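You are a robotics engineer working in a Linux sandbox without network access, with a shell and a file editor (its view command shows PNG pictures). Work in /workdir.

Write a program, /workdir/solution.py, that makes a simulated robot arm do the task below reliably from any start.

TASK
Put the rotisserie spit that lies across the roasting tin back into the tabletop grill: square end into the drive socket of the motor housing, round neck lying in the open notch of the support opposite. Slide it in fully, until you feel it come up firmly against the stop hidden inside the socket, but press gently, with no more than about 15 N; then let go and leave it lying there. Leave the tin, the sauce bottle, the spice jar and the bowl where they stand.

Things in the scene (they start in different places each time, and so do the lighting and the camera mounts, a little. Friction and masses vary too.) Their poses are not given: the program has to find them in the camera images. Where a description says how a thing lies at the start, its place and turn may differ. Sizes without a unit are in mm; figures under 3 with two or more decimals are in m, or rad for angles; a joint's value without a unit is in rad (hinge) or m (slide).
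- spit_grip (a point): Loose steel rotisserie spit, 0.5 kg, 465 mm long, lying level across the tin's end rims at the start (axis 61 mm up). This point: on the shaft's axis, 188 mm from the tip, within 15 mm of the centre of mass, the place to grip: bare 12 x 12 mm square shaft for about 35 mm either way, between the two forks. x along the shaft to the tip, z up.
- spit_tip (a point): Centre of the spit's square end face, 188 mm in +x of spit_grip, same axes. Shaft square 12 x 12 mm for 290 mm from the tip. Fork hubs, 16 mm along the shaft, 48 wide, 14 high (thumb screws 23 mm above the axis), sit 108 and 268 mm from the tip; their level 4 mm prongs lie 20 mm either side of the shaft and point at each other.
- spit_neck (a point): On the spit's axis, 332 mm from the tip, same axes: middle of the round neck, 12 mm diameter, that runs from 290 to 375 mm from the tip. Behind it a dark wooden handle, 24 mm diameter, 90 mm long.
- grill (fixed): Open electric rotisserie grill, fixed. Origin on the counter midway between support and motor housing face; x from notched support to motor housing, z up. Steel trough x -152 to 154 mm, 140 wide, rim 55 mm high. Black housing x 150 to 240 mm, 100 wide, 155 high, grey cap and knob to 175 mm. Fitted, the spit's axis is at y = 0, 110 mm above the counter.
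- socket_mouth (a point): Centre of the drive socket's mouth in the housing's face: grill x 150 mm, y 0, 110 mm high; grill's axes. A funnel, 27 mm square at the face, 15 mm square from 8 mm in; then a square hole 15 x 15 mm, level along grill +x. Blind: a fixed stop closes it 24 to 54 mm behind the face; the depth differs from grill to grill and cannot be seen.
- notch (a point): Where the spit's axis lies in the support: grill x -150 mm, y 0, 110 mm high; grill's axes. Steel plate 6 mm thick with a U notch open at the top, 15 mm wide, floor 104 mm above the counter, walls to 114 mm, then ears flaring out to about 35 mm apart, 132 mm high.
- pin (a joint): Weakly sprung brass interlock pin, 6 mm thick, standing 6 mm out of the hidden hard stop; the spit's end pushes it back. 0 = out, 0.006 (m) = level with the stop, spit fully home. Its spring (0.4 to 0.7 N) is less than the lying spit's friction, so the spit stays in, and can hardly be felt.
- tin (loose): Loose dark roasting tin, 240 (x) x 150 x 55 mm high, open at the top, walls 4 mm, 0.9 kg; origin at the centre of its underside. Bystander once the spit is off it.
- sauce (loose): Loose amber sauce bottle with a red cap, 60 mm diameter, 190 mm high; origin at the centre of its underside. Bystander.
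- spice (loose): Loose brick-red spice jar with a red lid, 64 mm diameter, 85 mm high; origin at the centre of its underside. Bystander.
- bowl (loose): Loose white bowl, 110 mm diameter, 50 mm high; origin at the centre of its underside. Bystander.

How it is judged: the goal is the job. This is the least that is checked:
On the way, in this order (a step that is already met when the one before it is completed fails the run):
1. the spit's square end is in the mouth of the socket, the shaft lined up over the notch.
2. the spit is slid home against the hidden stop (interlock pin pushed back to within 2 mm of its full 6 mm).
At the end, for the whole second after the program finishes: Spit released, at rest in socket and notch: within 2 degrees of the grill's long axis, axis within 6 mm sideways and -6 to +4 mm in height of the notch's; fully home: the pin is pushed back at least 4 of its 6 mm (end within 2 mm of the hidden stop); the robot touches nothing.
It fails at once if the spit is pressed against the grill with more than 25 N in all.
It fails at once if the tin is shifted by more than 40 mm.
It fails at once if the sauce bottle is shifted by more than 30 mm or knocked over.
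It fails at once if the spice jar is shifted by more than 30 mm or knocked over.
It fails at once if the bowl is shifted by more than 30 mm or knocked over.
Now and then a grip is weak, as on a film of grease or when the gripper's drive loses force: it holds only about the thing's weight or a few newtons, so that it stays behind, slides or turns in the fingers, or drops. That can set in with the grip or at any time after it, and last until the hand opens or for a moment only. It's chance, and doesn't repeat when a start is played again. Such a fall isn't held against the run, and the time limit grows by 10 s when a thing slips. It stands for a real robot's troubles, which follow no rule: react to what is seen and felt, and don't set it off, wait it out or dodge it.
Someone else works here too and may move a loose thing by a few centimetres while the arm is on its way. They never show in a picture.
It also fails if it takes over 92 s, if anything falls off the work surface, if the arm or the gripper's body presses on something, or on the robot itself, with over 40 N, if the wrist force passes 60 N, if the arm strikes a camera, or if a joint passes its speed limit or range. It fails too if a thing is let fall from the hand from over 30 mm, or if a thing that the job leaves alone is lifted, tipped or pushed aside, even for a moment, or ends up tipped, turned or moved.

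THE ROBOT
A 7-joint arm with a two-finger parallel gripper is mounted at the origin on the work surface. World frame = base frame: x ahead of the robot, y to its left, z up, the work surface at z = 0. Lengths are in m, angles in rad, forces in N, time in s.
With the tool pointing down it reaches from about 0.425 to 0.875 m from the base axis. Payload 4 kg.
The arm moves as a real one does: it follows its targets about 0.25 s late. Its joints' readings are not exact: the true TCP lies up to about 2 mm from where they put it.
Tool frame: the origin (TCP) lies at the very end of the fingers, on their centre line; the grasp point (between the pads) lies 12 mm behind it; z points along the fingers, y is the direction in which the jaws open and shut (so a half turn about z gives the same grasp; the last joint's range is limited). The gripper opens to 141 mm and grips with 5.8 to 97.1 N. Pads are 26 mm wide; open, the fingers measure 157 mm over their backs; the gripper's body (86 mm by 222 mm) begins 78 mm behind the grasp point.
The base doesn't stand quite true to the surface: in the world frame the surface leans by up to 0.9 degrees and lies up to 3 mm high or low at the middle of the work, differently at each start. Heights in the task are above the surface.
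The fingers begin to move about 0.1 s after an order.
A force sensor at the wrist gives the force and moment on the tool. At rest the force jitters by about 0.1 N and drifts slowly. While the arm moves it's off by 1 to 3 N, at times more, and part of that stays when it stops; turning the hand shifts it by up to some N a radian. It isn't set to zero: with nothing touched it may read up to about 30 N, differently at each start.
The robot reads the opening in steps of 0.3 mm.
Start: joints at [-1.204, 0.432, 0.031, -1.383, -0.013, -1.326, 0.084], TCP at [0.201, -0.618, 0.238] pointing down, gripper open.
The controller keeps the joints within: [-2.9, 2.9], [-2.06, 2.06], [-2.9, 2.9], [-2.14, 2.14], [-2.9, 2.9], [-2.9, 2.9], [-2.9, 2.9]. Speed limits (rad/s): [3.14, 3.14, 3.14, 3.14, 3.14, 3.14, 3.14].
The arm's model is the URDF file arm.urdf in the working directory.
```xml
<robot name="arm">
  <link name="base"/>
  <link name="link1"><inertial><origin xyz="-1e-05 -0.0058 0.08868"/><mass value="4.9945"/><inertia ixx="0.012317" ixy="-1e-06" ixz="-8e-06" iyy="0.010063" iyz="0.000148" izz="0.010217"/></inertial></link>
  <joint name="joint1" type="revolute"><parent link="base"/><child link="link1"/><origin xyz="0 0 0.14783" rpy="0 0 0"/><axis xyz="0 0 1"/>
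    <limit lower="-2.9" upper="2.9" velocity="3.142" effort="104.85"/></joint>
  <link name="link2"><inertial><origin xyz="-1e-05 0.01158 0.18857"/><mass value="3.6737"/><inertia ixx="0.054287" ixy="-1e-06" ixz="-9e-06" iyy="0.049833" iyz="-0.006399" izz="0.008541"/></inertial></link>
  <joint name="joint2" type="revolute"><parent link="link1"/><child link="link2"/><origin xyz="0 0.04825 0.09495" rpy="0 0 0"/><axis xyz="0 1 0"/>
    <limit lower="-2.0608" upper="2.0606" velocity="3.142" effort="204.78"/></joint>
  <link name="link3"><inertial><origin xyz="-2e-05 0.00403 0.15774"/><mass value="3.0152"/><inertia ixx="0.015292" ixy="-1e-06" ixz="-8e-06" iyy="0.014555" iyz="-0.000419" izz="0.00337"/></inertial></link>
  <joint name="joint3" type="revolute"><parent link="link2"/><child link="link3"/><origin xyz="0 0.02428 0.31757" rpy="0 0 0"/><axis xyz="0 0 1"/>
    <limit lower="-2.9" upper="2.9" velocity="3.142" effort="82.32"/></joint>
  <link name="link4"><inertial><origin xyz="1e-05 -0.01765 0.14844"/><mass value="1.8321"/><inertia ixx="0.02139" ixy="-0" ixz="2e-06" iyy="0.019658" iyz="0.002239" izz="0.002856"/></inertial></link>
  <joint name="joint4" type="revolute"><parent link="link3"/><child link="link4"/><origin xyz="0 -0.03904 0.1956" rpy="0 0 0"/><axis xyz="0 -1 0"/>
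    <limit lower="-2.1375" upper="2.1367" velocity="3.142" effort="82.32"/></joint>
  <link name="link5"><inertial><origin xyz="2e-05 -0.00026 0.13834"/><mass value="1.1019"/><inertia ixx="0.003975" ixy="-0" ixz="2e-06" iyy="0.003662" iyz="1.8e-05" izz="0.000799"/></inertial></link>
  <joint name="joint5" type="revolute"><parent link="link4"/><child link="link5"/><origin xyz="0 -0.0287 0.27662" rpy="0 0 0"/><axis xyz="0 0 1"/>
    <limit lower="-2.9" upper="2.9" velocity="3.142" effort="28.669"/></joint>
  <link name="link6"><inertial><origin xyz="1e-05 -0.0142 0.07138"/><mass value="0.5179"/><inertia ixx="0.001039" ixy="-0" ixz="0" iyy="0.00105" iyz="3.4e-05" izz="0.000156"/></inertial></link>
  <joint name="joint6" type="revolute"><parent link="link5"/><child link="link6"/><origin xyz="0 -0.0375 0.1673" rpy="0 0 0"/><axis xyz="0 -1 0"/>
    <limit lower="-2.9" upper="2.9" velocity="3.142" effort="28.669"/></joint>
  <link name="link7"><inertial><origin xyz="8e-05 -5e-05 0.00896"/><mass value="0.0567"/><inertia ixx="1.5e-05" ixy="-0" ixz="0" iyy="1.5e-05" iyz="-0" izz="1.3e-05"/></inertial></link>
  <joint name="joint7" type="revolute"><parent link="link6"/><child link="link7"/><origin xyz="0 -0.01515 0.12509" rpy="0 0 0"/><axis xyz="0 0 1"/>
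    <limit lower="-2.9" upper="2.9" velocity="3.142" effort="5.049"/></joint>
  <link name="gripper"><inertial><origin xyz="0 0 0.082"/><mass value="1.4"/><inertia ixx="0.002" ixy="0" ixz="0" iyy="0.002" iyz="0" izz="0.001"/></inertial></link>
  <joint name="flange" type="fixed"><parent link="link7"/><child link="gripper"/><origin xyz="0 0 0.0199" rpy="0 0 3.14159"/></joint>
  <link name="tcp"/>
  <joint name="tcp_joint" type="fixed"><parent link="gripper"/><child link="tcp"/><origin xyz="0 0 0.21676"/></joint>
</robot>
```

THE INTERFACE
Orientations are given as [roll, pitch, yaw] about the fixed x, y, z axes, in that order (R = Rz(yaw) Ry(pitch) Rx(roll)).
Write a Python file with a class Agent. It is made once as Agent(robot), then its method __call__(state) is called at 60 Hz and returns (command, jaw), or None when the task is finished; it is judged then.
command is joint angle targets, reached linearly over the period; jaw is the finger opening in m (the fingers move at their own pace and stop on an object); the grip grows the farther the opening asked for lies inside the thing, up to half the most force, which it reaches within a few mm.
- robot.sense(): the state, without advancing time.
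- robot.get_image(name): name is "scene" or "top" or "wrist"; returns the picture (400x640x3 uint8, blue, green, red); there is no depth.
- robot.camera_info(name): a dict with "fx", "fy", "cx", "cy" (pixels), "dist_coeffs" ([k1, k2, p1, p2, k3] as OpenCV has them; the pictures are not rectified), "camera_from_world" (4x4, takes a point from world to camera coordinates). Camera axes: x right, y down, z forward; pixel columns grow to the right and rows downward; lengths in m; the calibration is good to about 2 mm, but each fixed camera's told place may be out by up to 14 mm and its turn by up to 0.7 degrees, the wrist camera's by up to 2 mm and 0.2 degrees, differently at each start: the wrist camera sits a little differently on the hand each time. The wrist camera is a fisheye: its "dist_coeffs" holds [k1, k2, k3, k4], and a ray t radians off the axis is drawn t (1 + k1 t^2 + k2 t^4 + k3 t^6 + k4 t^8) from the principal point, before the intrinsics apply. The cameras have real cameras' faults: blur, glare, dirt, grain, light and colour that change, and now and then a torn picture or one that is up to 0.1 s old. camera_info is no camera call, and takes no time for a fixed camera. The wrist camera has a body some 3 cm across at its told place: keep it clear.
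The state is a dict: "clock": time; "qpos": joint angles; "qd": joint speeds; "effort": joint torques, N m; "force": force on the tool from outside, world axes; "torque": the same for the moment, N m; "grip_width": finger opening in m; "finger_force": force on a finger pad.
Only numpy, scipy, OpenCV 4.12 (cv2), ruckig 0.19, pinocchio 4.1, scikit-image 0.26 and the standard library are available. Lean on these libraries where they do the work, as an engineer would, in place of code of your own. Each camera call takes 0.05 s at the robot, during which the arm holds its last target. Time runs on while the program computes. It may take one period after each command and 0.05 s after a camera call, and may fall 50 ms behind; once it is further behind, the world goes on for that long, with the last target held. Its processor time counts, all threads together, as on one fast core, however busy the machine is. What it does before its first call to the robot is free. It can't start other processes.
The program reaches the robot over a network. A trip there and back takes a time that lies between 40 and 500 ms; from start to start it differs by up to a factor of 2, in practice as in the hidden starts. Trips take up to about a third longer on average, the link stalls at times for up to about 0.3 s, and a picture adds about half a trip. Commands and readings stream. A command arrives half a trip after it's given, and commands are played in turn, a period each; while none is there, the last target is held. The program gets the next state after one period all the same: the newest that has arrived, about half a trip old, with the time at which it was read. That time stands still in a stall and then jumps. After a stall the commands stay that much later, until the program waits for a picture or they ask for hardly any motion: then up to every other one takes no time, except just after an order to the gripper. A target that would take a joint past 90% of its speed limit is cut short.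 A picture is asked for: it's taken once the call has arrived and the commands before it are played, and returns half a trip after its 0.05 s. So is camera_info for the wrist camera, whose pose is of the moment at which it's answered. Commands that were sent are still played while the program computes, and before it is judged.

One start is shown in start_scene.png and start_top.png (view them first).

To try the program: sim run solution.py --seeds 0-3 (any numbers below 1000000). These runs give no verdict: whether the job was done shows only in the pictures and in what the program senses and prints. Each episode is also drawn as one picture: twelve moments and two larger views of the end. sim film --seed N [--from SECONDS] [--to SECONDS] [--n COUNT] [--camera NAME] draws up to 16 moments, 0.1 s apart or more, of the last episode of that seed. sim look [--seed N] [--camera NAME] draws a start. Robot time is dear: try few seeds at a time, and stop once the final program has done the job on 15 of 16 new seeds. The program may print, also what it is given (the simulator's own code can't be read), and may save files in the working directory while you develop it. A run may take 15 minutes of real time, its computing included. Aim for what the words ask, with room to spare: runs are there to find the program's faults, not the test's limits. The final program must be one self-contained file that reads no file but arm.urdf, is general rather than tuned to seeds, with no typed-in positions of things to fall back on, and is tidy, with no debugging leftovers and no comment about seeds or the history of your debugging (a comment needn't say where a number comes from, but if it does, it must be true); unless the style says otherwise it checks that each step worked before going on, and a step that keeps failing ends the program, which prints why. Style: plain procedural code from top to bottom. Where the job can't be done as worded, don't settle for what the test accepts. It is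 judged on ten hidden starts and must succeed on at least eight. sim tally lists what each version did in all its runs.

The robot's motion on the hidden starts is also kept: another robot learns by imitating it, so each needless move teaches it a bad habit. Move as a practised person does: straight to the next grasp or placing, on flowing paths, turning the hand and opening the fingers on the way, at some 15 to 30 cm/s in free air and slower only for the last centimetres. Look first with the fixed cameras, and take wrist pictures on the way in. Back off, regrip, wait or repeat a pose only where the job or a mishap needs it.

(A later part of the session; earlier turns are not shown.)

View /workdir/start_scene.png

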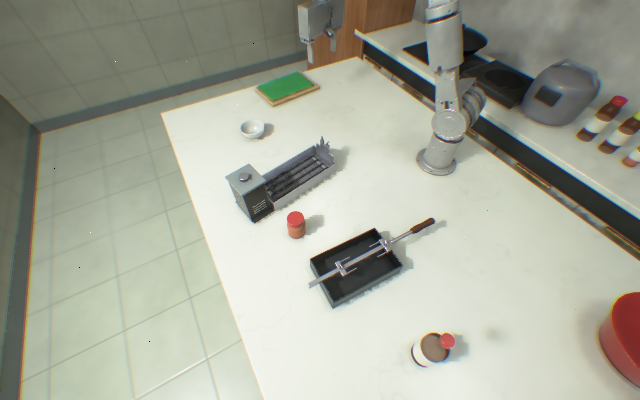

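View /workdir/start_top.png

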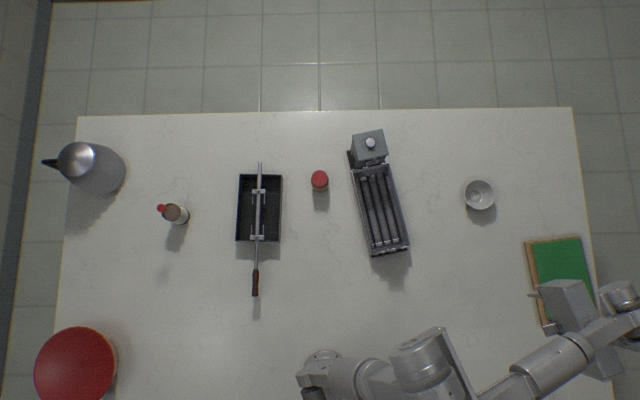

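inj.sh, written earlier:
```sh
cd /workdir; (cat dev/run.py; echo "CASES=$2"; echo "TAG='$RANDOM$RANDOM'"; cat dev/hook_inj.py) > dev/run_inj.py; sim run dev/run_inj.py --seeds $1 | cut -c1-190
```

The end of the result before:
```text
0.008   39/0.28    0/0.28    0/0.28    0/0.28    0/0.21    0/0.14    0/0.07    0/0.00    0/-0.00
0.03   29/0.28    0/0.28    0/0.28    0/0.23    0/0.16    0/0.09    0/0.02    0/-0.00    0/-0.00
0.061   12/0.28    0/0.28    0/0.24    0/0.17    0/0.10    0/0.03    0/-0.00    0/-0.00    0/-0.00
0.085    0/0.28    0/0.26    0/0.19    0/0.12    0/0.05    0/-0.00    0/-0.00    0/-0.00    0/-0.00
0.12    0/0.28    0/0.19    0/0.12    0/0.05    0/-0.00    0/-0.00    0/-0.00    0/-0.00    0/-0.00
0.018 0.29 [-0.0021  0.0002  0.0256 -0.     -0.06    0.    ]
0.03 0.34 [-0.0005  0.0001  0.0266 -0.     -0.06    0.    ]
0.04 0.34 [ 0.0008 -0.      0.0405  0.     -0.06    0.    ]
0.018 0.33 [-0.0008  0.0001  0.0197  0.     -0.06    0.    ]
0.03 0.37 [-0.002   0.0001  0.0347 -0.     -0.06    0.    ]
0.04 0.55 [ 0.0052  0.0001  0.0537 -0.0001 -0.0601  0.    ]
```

```bash
cd /workdir && bash dev/inj.sh 16 "[('lay_in_notch',0.05,0.4,.016)]" | grep -v roughly
```

```text
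seed 16: ran (52.93 s, 2.16 s of it while the program computed)
  peaks (forces smoothed over 0.04 s; joint_speed as a share of its limit): {'wrist_N': 18.85, 'joint_speed': 0.29}
  printed:
    /workdir/data/run_218124211.pkl
    CASE ('lay_in_notch', 0.05, 0.4, 0.016)
        spit_on_tin 0.98 [ 0.5102  0.2924  0.0601 -0.     -0.      0.3866] rel [ 8.7 10.6 -0.9 -0.  -0.   1.2] cpu 0.12
      approach_tin 0.0-5.5 
        spit_between_pads 0.95 [ 0.5097  0.2936  0.0601 -0.0006  0.0002  0.3845] rel [-0.   1.9  0.   0.  -0.   0.7] cpu 0.03
      grip 5.5-7.8 
        spit_from_side 0.81 [ 0.5199 -0.2765  0.2344 -0.0001 -0.3215 -0.0687] rel [ -8.5   0.  -20.   -0.    8.7  -0. ] cpu 0.12
        spit_in_hand 0.88 [ 0.5216 -0.2768  0.2545 -0.0003 -0.3302 -0.068 ] rel [-0.4 -0.1 -1.5  0.   0.  -0.1] cpu 0.04
        grill_from_close 0.76 [ 0.5564 -0.2817  0.0052 -0.0001 -0.0028 -0.0572] rel [-1.6 16.9  5.2  0.1 -2.6  7.2] cpu 0.26
      look_at_grill 7.8-12.8 (array([-0.    ,  0.0019,  0.0117, -0.    ,  0.    ,  0.    ]), True)
    INJECT 13.2583
    Gripping afresh: the spit slipped out of the fingers.
        spit_anywhere 0.73 [ 0.5266 -0.2835  0.0605  0.0012  0.3913 -0.07  ] rel [ 526.6 -283.5   60.5    1.2  391.3  -70. ] cpu 0.93
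        spit_fallen 0.89 [ 0.5282 -0.2797  0.0844 -0.005   0.3132 -0.0306] rel [ -6.8   3.9  -5.  -15.4  46.2  37.6] cpu 0.70
      approach_fallen 14.0-24.2 [ 0.5282 -0.2797  0.0844  0.      0.3132 -0.0306]
      grip 24.2-29.7 
        spit_from_side 0.83 [ 0.521  -0.258   0.2388 -0.     -0.3457 -0.0577] rel [ -7.3   0.  -27.4  -0.  -13.4  -0. ] cpu 0.16
        spit_in_hand 0.75 [ 0.5204 -0.2581  0.2627 -0.0003 -0.3457 -0.057 ] rel [-0.1 -0.2 -4.7 -0.   0.  -0.1] cpu 0.04
        grill_from_close 0.82 [ 0.5577 -0.2822  0.0034  0.0004 -0.004  -0.0615] rel [ 1.3 -0.5 -1.8  0.5 -1.2 -4.3] cpu 0.25
      look_at_grill 32.2-35.1 (array([-0.0001,  0.0019,  0.0133,  0.    , -0.0134,  0.    ]), False)
      lay_in_notch 35.1-39.8 [ -11.    -0.3    1.6 -311.     0.1    1.6]
      slide_home 39.8-48.5 ('home', array([  45.3,    0.1,   -0.7, -254.7,   -0.5,    1.8]), 'peak push/notch/socket/sum', array([ 8.9,  7.6,  3.6, 15.8]))
      let_go 48.5-51.2 
        spit_in_grill 0.93 [ 0.5647 -0.2827  0.1134 -0.     -0.     -0.0593] rel [ 0.2 -0.  -0.  -0.  -0.   2.2] cpu 0.03
    The spit is home, 45 mm deep in the socket.
seed 16 drawn, picture: /workdir/pics/film_23_16.png
1 run
```

```bash
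cd /workdir && ls . pics | head -100; python3 - <<'E'
import ast,re
s=open('solution.py').read()
names={n.id for n in ast.walk(ast.parse(s)) if isinstance(n,ast.Name) and isinstance(n.ctx,ast.Store)}|{n.name for n in ast.walk(ast.parse(s)) if isinstance(n,ast.FunctionDef)}
print([n for n in names if len(re.findall(r'\b'+n+r'\b',s))<2], max(map(len,s.splitlines())), len(s.splitlines()))
E
```

```text
.:
arm.urdf
data
dev
m.png
pics
solution.py
start_scene.png
start_top.png

pics:
film_10_11.png
film_10_2.png
film_10_4.png
film_10_5.png
film_12_4.png
film_12_6.png
film_15_7.png
film_15_8.png
film_15_9.png
film_19_10.png
film_19_12.png
film_19_13.png
film_19_14.png
film_1_0.png
film_22_14.png
film_22_15.png
film_22_16.png
film_23_16.png
film_2_0.png
film_3_1.png
film_6_1.png
film_6_2.png
film_6_3.png
look_1.png
look_2.png
look_3.png
look_4.png
['__init__', '__call__'] 119 845
```

```bash
cd /workdir && ls data | grep -v -e run_ -e lock_ | head -20; ls data | wc -l
```

```text
p1.pkl
scene_0.png
scene_1.png
scene_10.png
scene_11.png
scene_12.png
scene_13.png
scene_14.png
scene_15.png
scene_2.png
scene_3.png
scene_4.png
scene_5.png
scene_6.png
scene_7.png
scene_8.png
scene_9.png
top_0.png
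top_1.png
top_10.png
89
```

```bash
cd /workdir && python3 - <<'E'
import cv2,glob,numpy as np
f=sorted(glob.glob('data/top_*.png'));I=[cv2.resize(cv2.imread(x),(640,400))[90:360,100:560] for x in f][:40]
I=[cv2.resize(i,(390,230)) for i in I]
while len(I)%5:I.append(I[0]*0)
cv2.imwrite('m.png',np.vstack([np.hstack(I[i:i+5]) for i in range(0,len(I),5)]))
E
```

View /workdir/m.png

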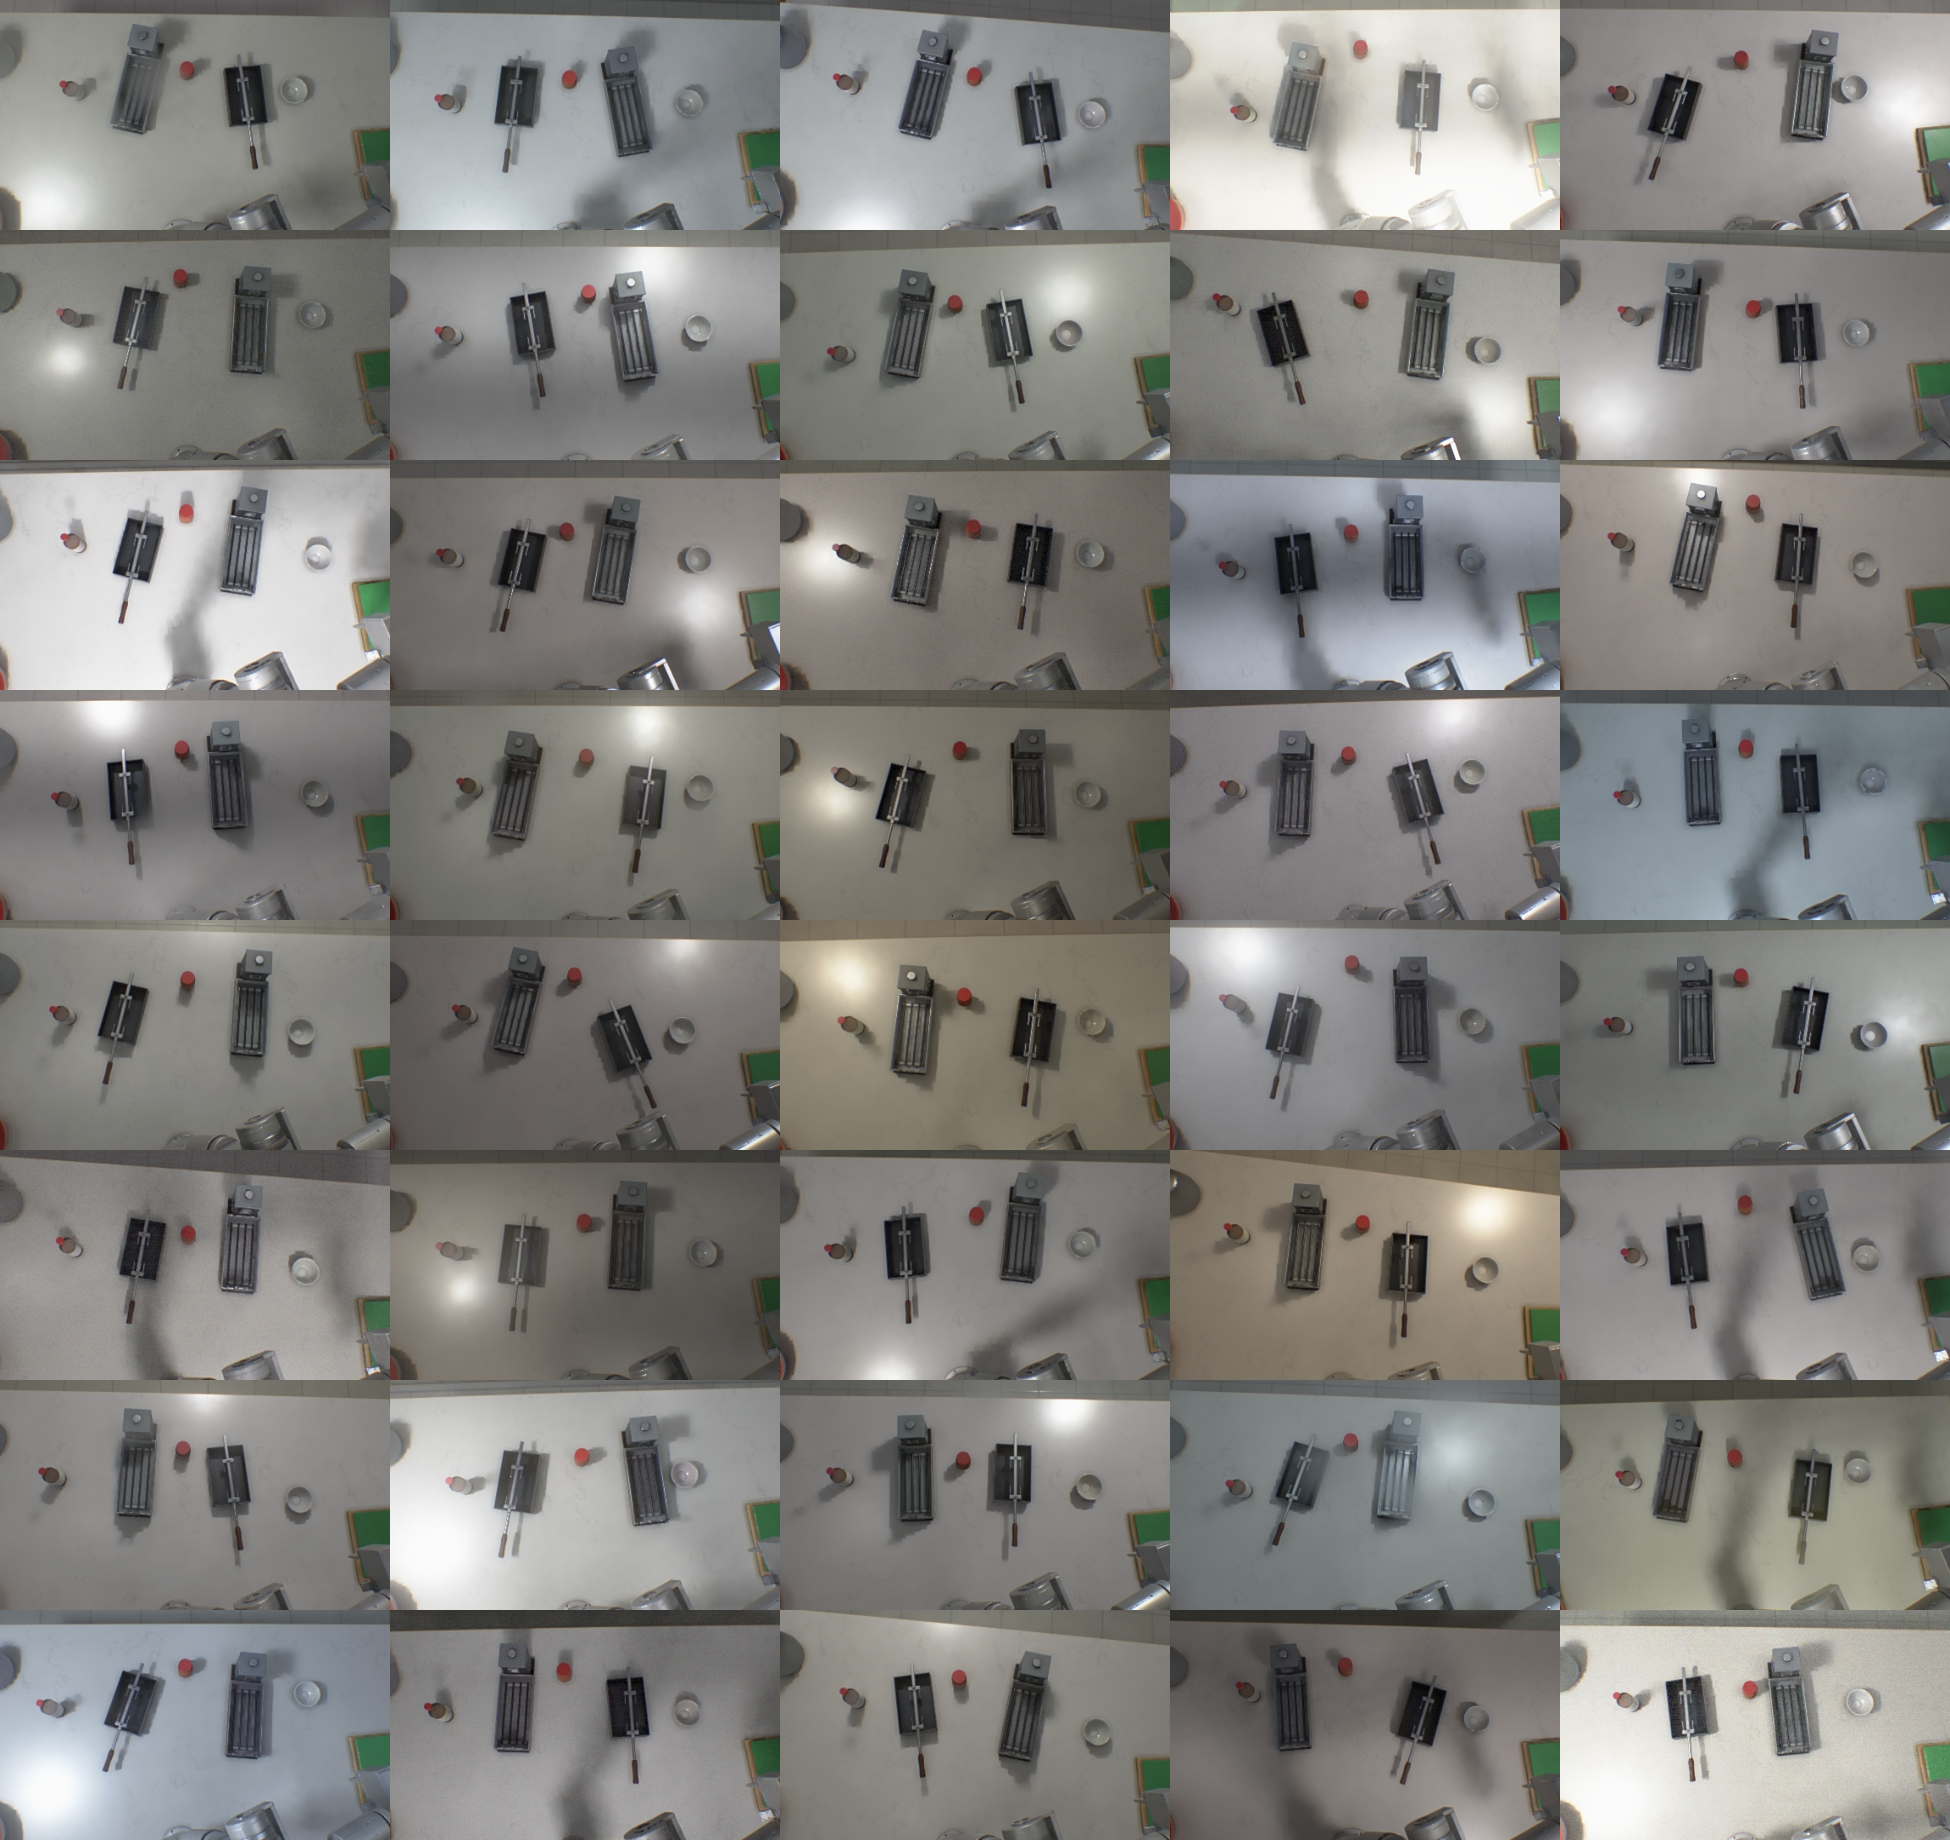

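```bash
cd /workdir && sim run solution.py --seeds 100-103
```

```text
seed 100: ran (27.34 s, 0.66 s of it while the program computed)
  peaks (forces smoothed over 0.04 s; joint_speed as a share of its limit): {'wrist_N': 12.82, 'joint_speed': 0.3}
  printed:
    The spit is home, 44 mm deep in the socket.
seed 101: ran (31.24 s, 0.68 s of it while the program computed)
  peaks (forces smoothed over 0.04 s; joint_speed as a share of its limit): {'wrist_N': 10.67, 'joint_speed': 0.23}
  printed:
    Gripping afresh: the spit slipped out of the fingers.
    The spit is home, 25 mm deep in the socket.
seed 102: ran (26.27 s, 0.62 s of it while the program computed)
  peaks (forces smoothed over 0.04 s; joint_speed as a share of its limit): {'wrist_N': 16.03, 'joint_speed': 0.38}
  printed:
    The spit is home, 40 mm deep in the socket.
seed 103: ran (31.01 s, 0.57 s of it while the program computed)
  peaks (forces smoothed over 0.04 s; joint_speed as a share of its limit): {'wrist_N': 8.92, 'joint_speed': 0.26}
  printed:
    The spit is home, 49 mm deep in the socket.
seed 100 drawn, picture: /workdir/pics/film_27_100.png
seed 101 drawn, picture: /workdir/pics/film_27_101.png
seed 102 drawn, picture: /workdir/pics/film_27_102.png
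seed 103 drawn, picture: /workdir/pics/film_27_103.png
4 run
```

View /workdir/pics/film_27_101.png

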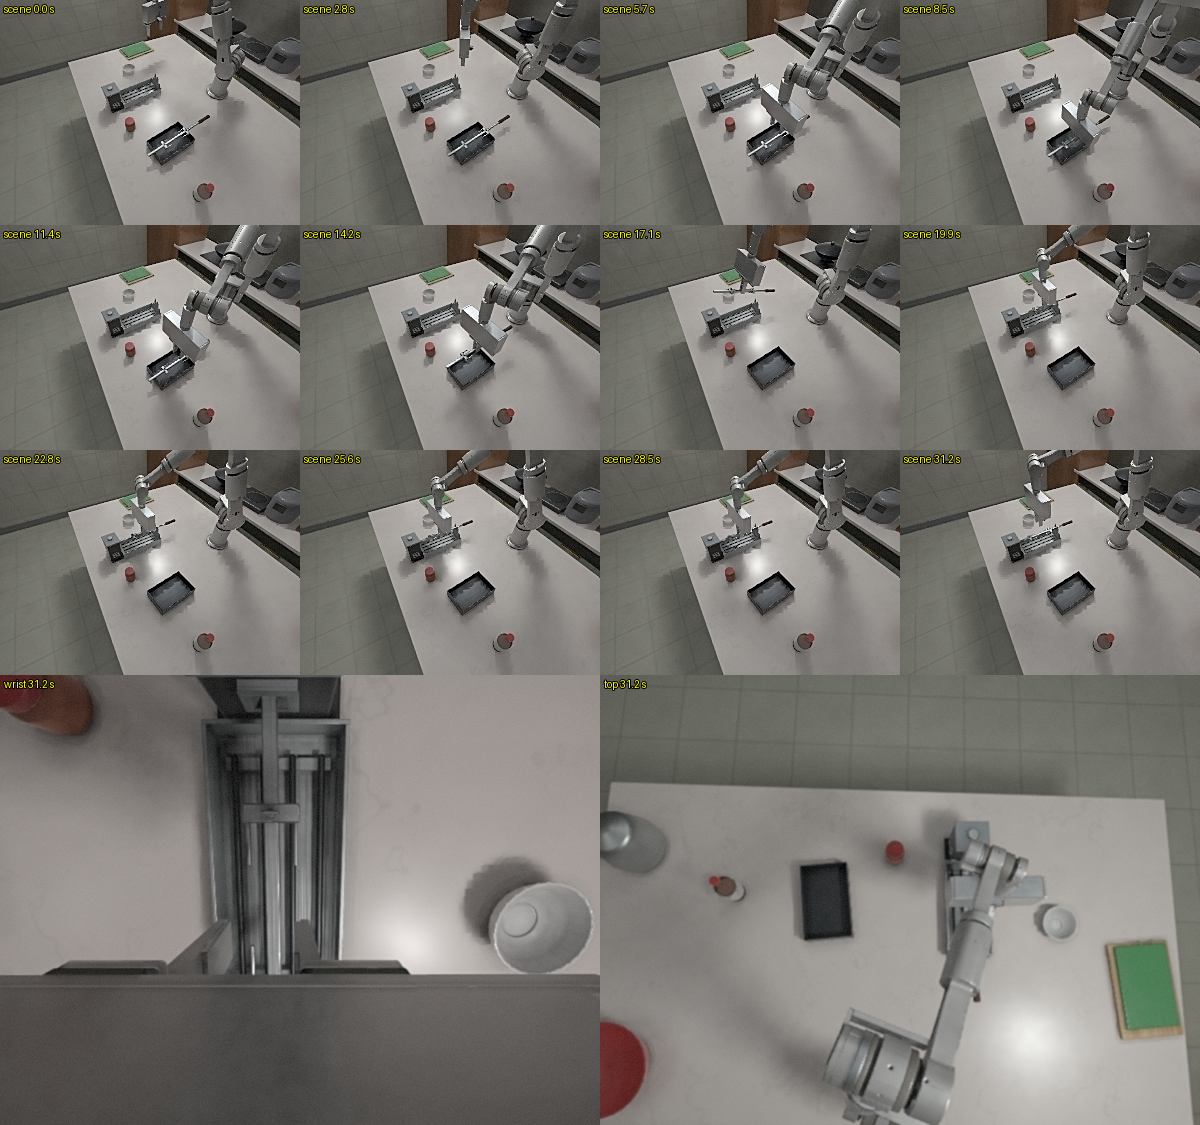

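```bash
cd /workdir && sim run solution.py --seeds 104-107 | grep -v drawn
```

```text
seed 104: ran (27.82 s, 0.53 s of it while the program computed)
  peaks (forces smoothed over 0.04 s; joint_speed as a share of its limit): {'wrist_N': 12.14, 'joint_speed': 0.3}
  printed:
    The spit is home, 50 mm deep in the socket.
seed 105: ran (26.27 s, 0.55 s of it while the program computed)
  peaks (forces smoothed over 0.04 s; joint_speed as a share of its limit): {'wrist_N': 12.99, 'joint_speed': 0.23}
  printed:
    The spit is home, 34 mm deep in the socket.
seed 106: ran (28.72 s, 0.58 s of it while the program computed)
  peaks (forces smoothed over 0.04 s; joint_speed as a share of its limit): {'wrist_N': 12.83, 'joint_speed': 0.25}
  printed:
    The spit is home, 29 mm deep in the socket.
seed 107: ran (23.77 s, 0.55 s of it while the program computed)
  peaks (forces smoothed over 0.04 s; joint_speed as a share of its limit): {'wrist_N': 10.83, 'joint_speed': 0.23}
  printed:
    The spit is home, 30 mm deep in the socket.
4 run
```

```bash
cd /workdir && sim run solution.py --seeds 108-111 | grep -v drawn
```

```text
seed 108: ran (28.57 s, 0.67 s of it while the program computed)
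  peaks (forces smoothed over 0.04 s; joint_speed as a share of its limit): {'wrist_N': 11.65, 'joint_speed': 0.25}
  printed:
    Gripping afresh: the spit slipped out of the fingers.
    The spit is home, 30 mm deep in the socket.
seed 109: ran (30.77 s, 0.67 s of it while the program computed)
  peaks (forces smoothed over 0.04 s; joint_speed as a share of its limit): {'wrist_N': 10.78, 'joint_speed': 0.25}
  printed:
    Gripping afresh: the spit slipped out of the fingers.
    The spit is home, 30 mm deep in the socket.
seed 110: ran (28.87 s, 0.56 s of it while the program computed)
  peaks (forces smoothed over 0.04 s; joint_speed as a share of its limit): {'wrist_N': 12.32, 'joint_speed': 0.29}
  printed:
    The spit is home, 42 mm deep in the socket.
seed 111: ran (26.3 s, 0.53 s of it while the program computed)
  peaks (forces smoothed over 0.04 s; joint_speed as a share of its limit): {'wrist_N': 12.61, 'joint_speed': 0.25}
  printed:
    The spit is home, 38 mm deep in the socket.
4 run
```

```bash
cd /workdir && sim run solution.py --seeds 112-115 | grep -v drawn; sim tally | tail -3
```

```text
seed 112: ran (27.74 s, 0.61 s of it while the program computed)
  peaks (forces smoothed over 0.04 s; joint_speed as a share of its limit): {'wrist_N': 13.45, 'joint_speed': 0.27}
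  printed:
    The spit is home, 49 mm deep in the socket.
seed 113: ran (86.47 s, 2.21 s of it while the program computed)
  peaks (forces smoothed over 0.04 s; joint_speed as a share of its limit): {'wrist_N': 14.96, 'joint_speed': 0.3}
  printed:
    The square end missed the socket; looking again.
    Gripping afresh: the spit turned or slid too far in the fingers.
    The spit is home, 30 mm deep in the socket.
seed 114: ran (26.17 s, 0.55 s of it while the program computed)
  peaks (forces smoothed over 0.04 s; joint_speed as a share of its limit): {'wrist_N': 10.81, 'joint_speed': 0.29}
  printed:
    The spit is home, 28 mm deep in the socket.
seed 115: ran (26.22 s, 0.62 s of it while the program computed)
  peaks (forces smoothed over 0.04 s; joint_speed as a share of its limit): {'wrist_N': 9.59, 'joint_speed': 0.33}
  printed:
    The spit is home, 27 mm deep in the socket.
4 run
version 9, dev/run_inj.py: 3 runs, on seeds 14-16; peak wrist force 12 N, highest fall 80 mm, largest shift of a thing to be left alone 0 mm
version 10, dev/run_inj.py: 1 runs, on seeds 16; peak wrist force 19 N, highest fall 87 mm, largest shift of a thing to be left alone 0 mm
version 11, solution.py as it stands: 16 runs, on seeds 100-115; peak wrist force 16 N, highest fall 9 mm, largest shift of a thing to be left alone 3 mm
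```

```bash
cd /workdir && python3 - <<'E'
import cv2,glob,numpy as np
I=[]
for s in range(100,116):
    f=glob.glob(f'pics/film_*_{s}.png')[0];a=cv2.imread(f)
    b=np.hstack([cv2.resize(a[675:1000,130:430],(300,325)),cv2.resize(a[450:675,900:1200][20:170,60:200],(200,325))]);cv2.putText(b,str(s),(5,40),0,.8,(0,255,255),2);I.append(b)
cv2.imwrite('m.png',np.vstack([np.hstack(I[i:i+4]) for i in range(0,16,4)]))
E
cp pics/film_*_113.png /tmp/f113.png; sim film --seed 113 --from 8 --to 68 --n 16
```

View /workdir/m.png

View /tmp/f113.png

```text
picture: /workdir/pics/part_0_113.png
```

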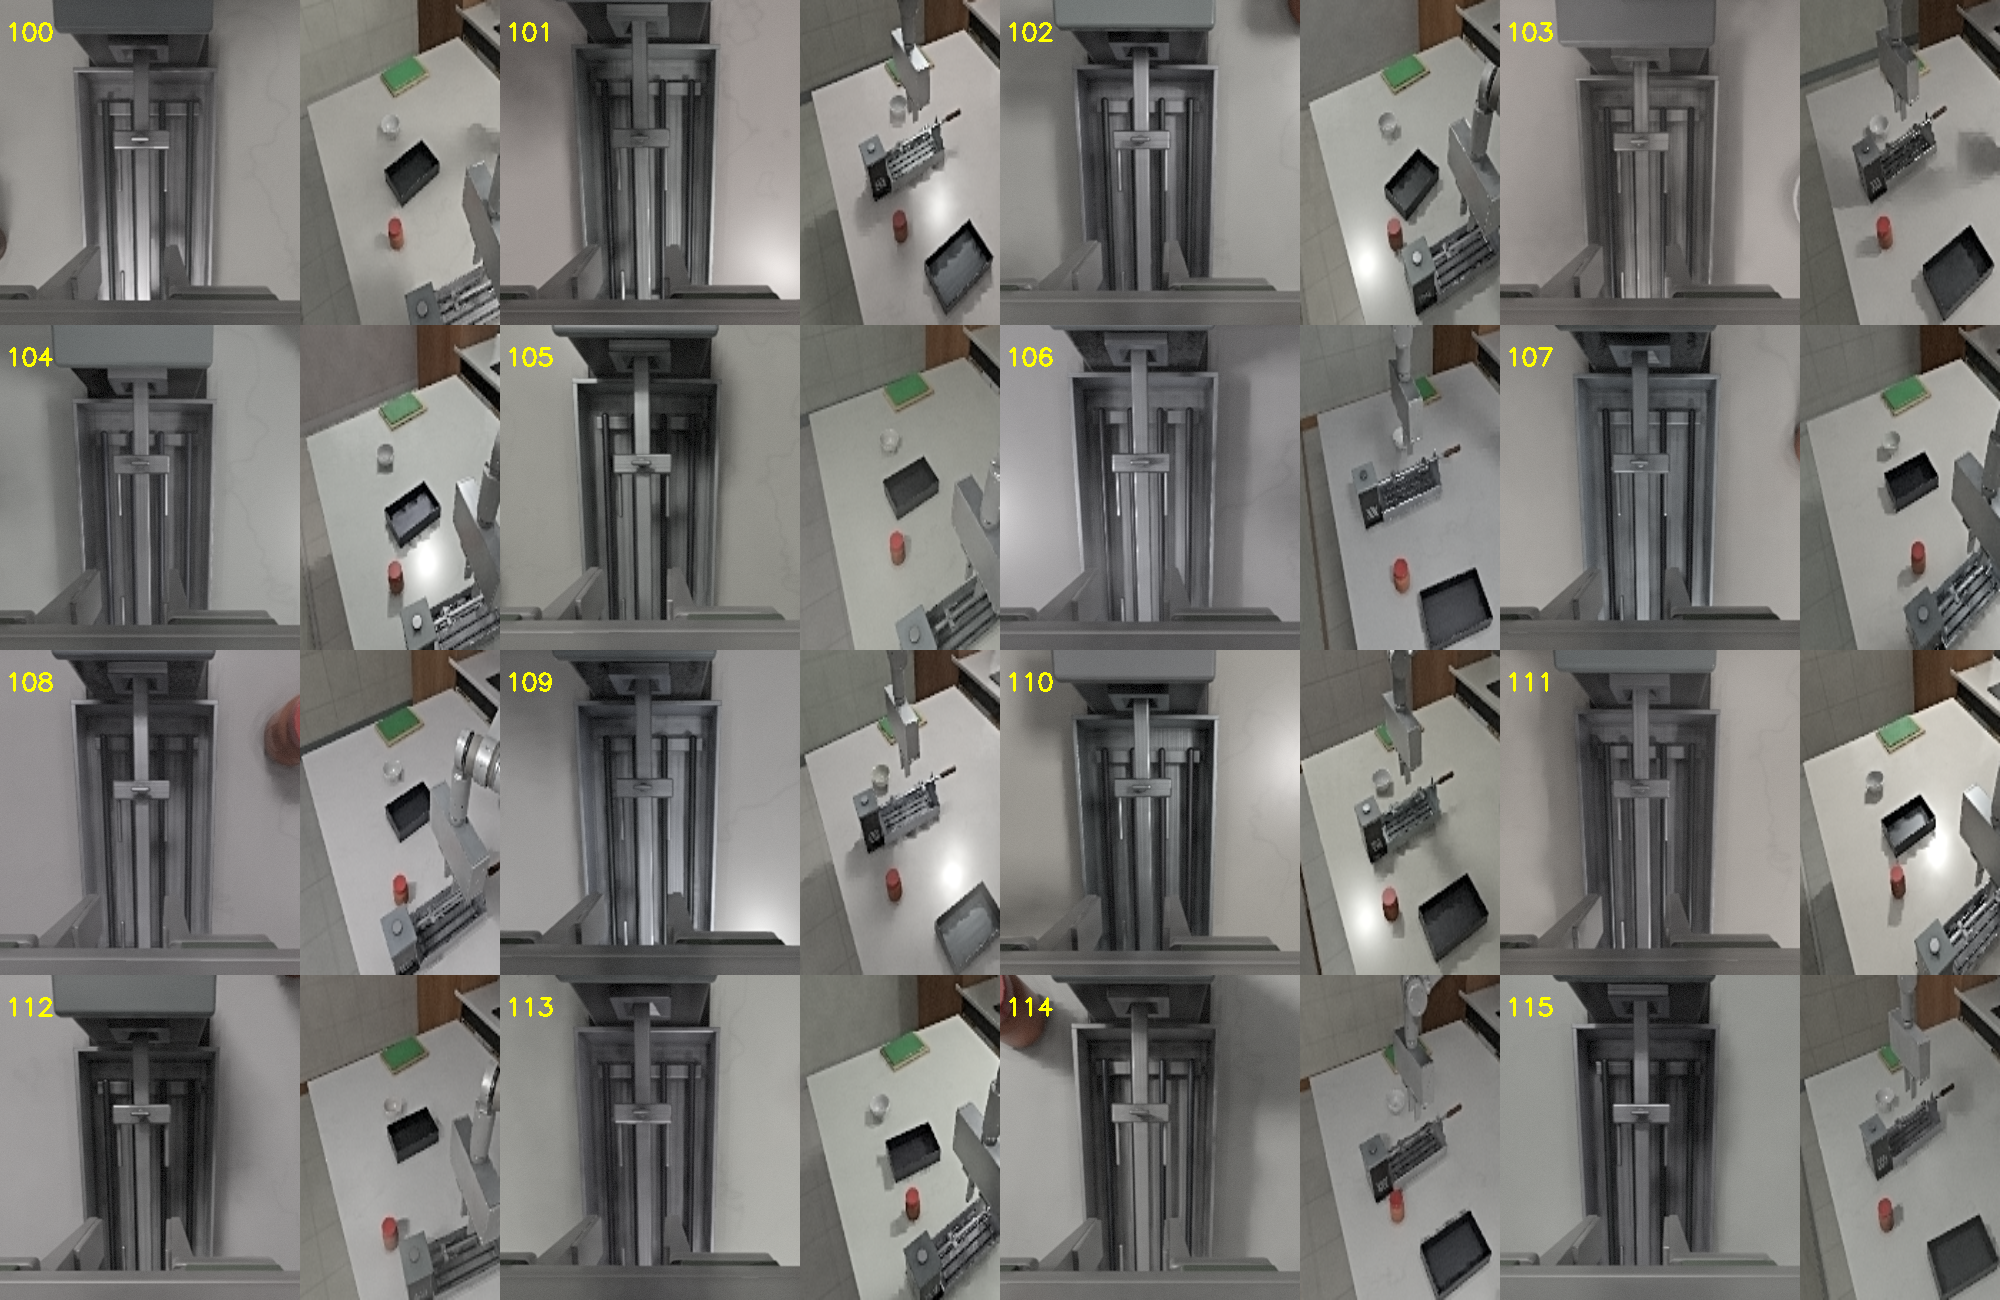

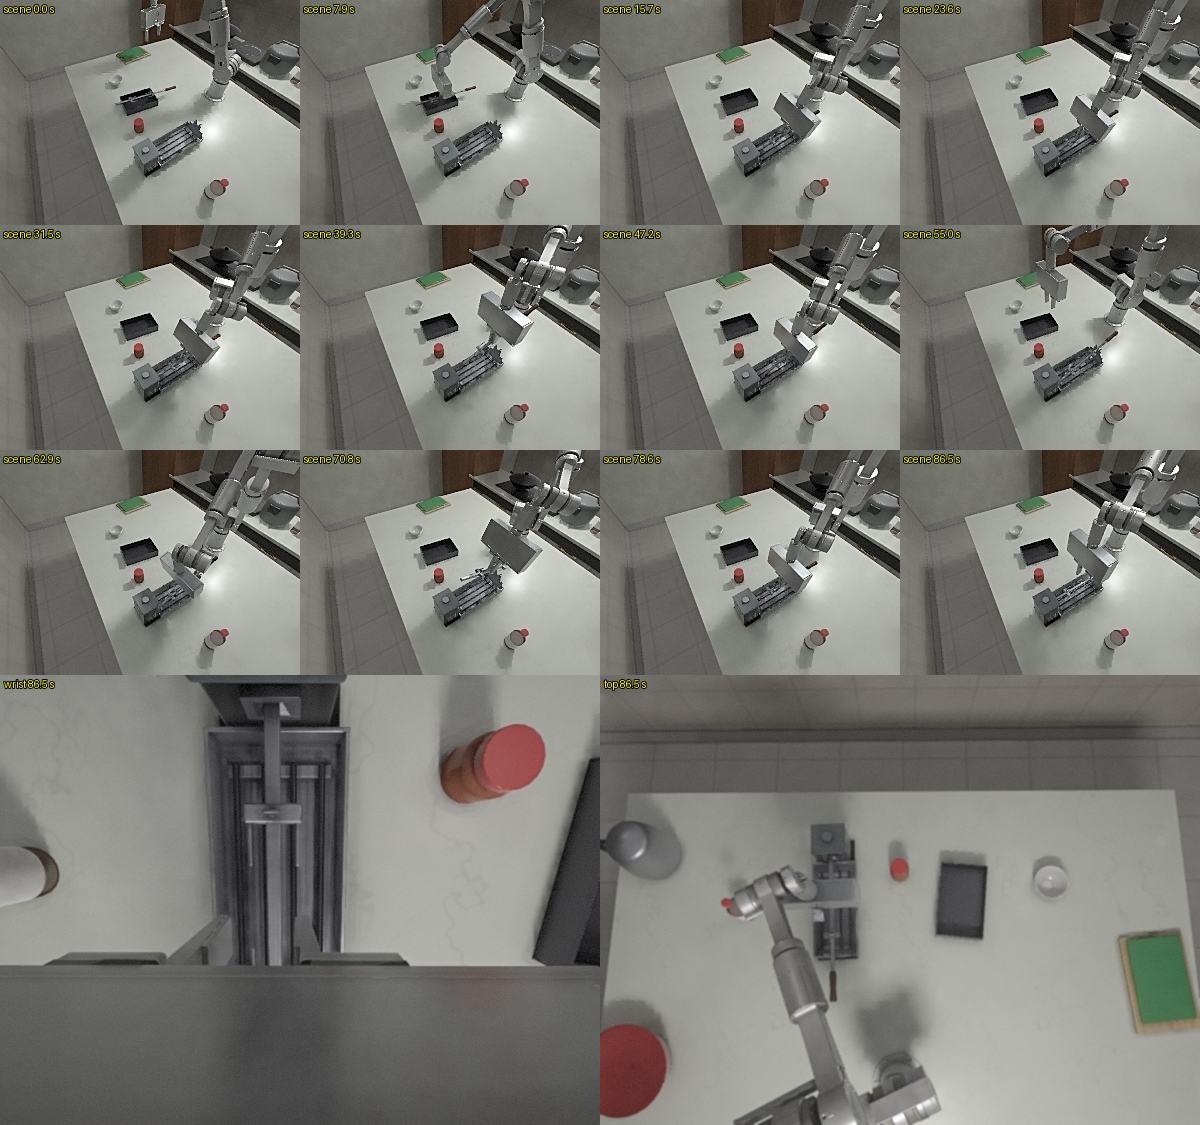

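```bash
cd /workdir && sim film --seed 113 --from 9 --to 39 --n 16 --camera wrist
```

```text
picture: /workdir/pics/part_1_113.png
```

View /workdir/pics/part_1_113.png

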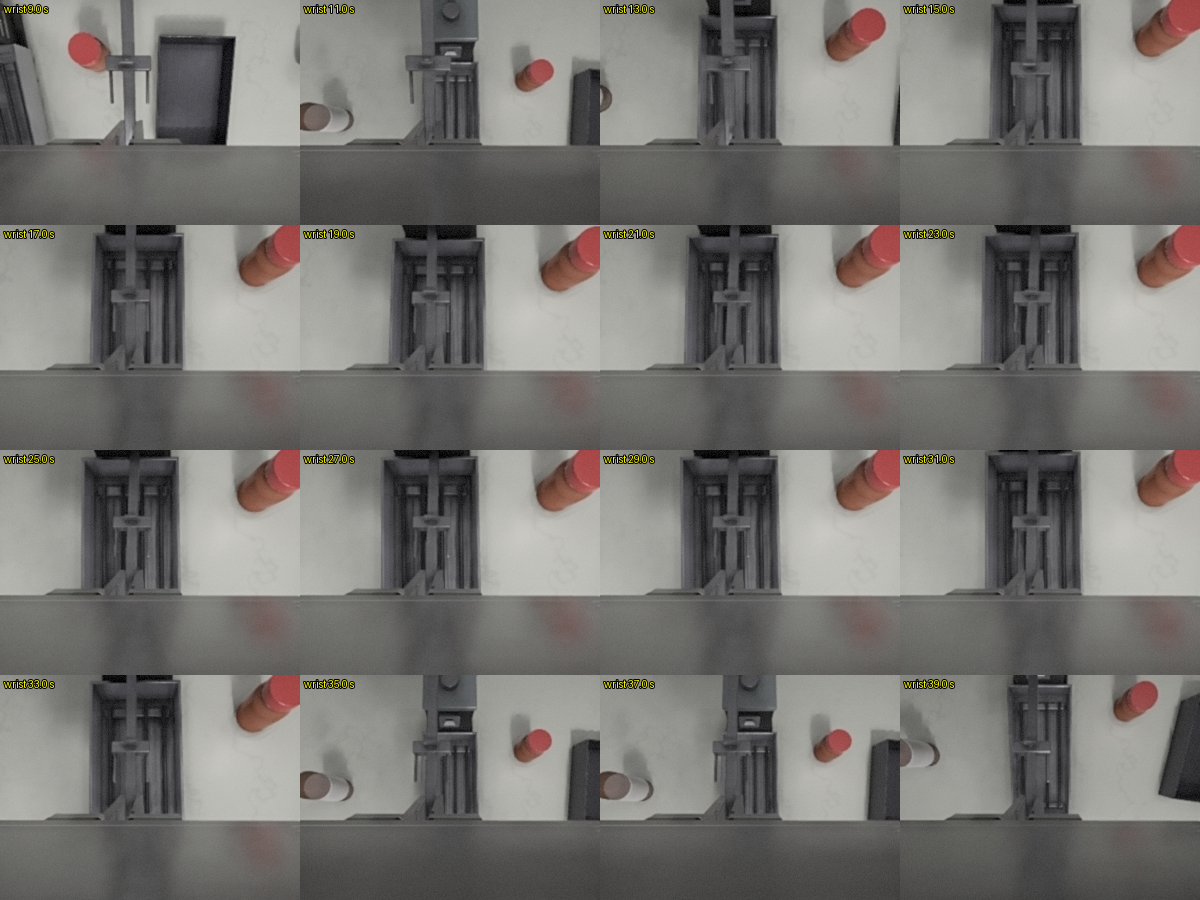

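```bash
cd /workdir && for s in $(seq 100 115); do sim film --seed $s --n 2 --camera top; done | tee /tmp/parts; python3 -c "
import cv2;print(cv2.imread(open('/tmp/parts').read().split()[1]).shape)"
```

```text
picture: /workdir/pics/part_2_100.png
picture: /workdir/pics/part_3_101.png
picture: /workdir/pics/part_4_102.png
picture: /workdir/pics/part_5_103.png
picture: /workdir/pics/part_6_104.png
picture: /workdir/pics/part_7_105.png
picture: /workdir/pics/part_8_106.png
picture: /workdir/pics/part_9_107.png
picture: /workdir/pics/part_10_108.png
picture: /workdir/pics/part_11_109.png
picture: /workdir/pics/part_12_110.png
picture: /workdir/pics/part_13_111.png
picture: /workdir/pics/part_14_112.png
picture: /workdir/pics/part_15_113.png
picture: /workdir/pics/part_16_114.png
picture: /workdir/pics/part_17_115.png
(450, 1200, 3)
```

```bash
cd /workdir && python3 - <<'E'
import cv2,numpy as np
I=[]
for f in open('/tmp/parts').read().split()[1::2]:
    a=cv2.imread(f);d=(128+2*(a[:,600:].astype(int)-a[:,:600])).clip(0,255).astype('u1')[110:330,60:560].copy();cv2.putText(d,f[-7:-4],(5,25),0,.8,(0,255,255),2);I.append(d)
cv2.imwrite('m.png',np.vstack([np.hstack(I[i:i+4]) for i in range(0,16,4)]))
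E
```

View /workdir/m.png

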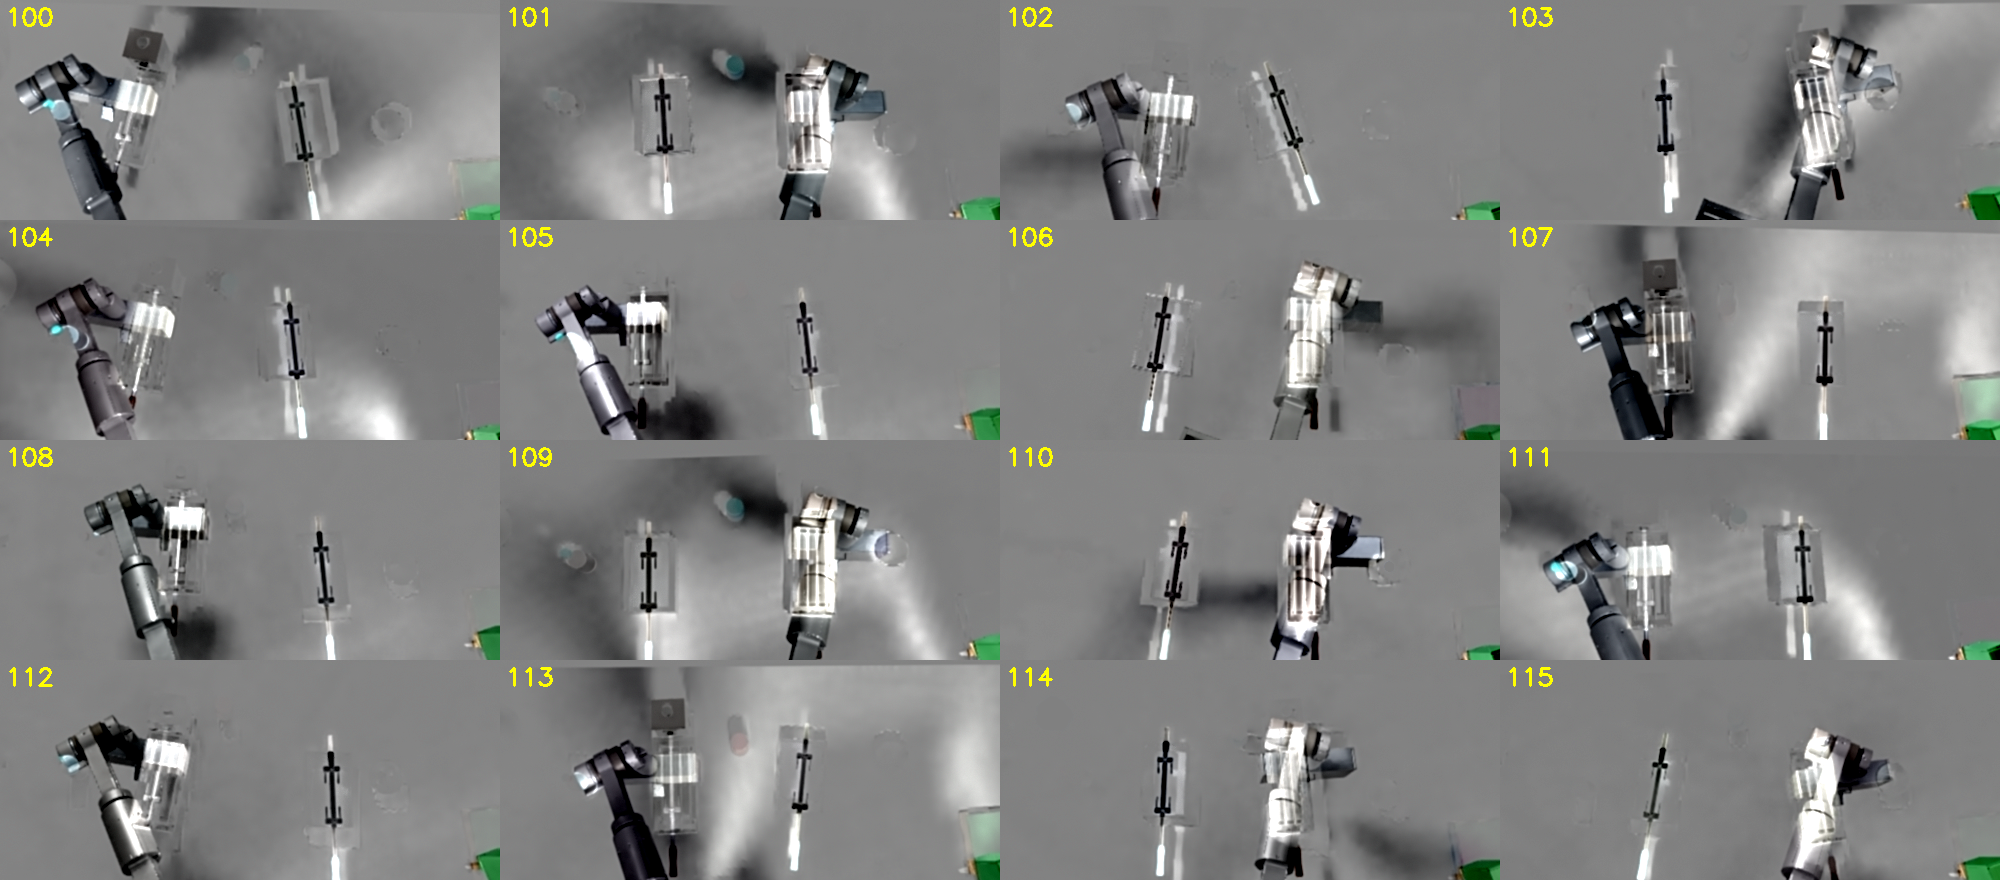

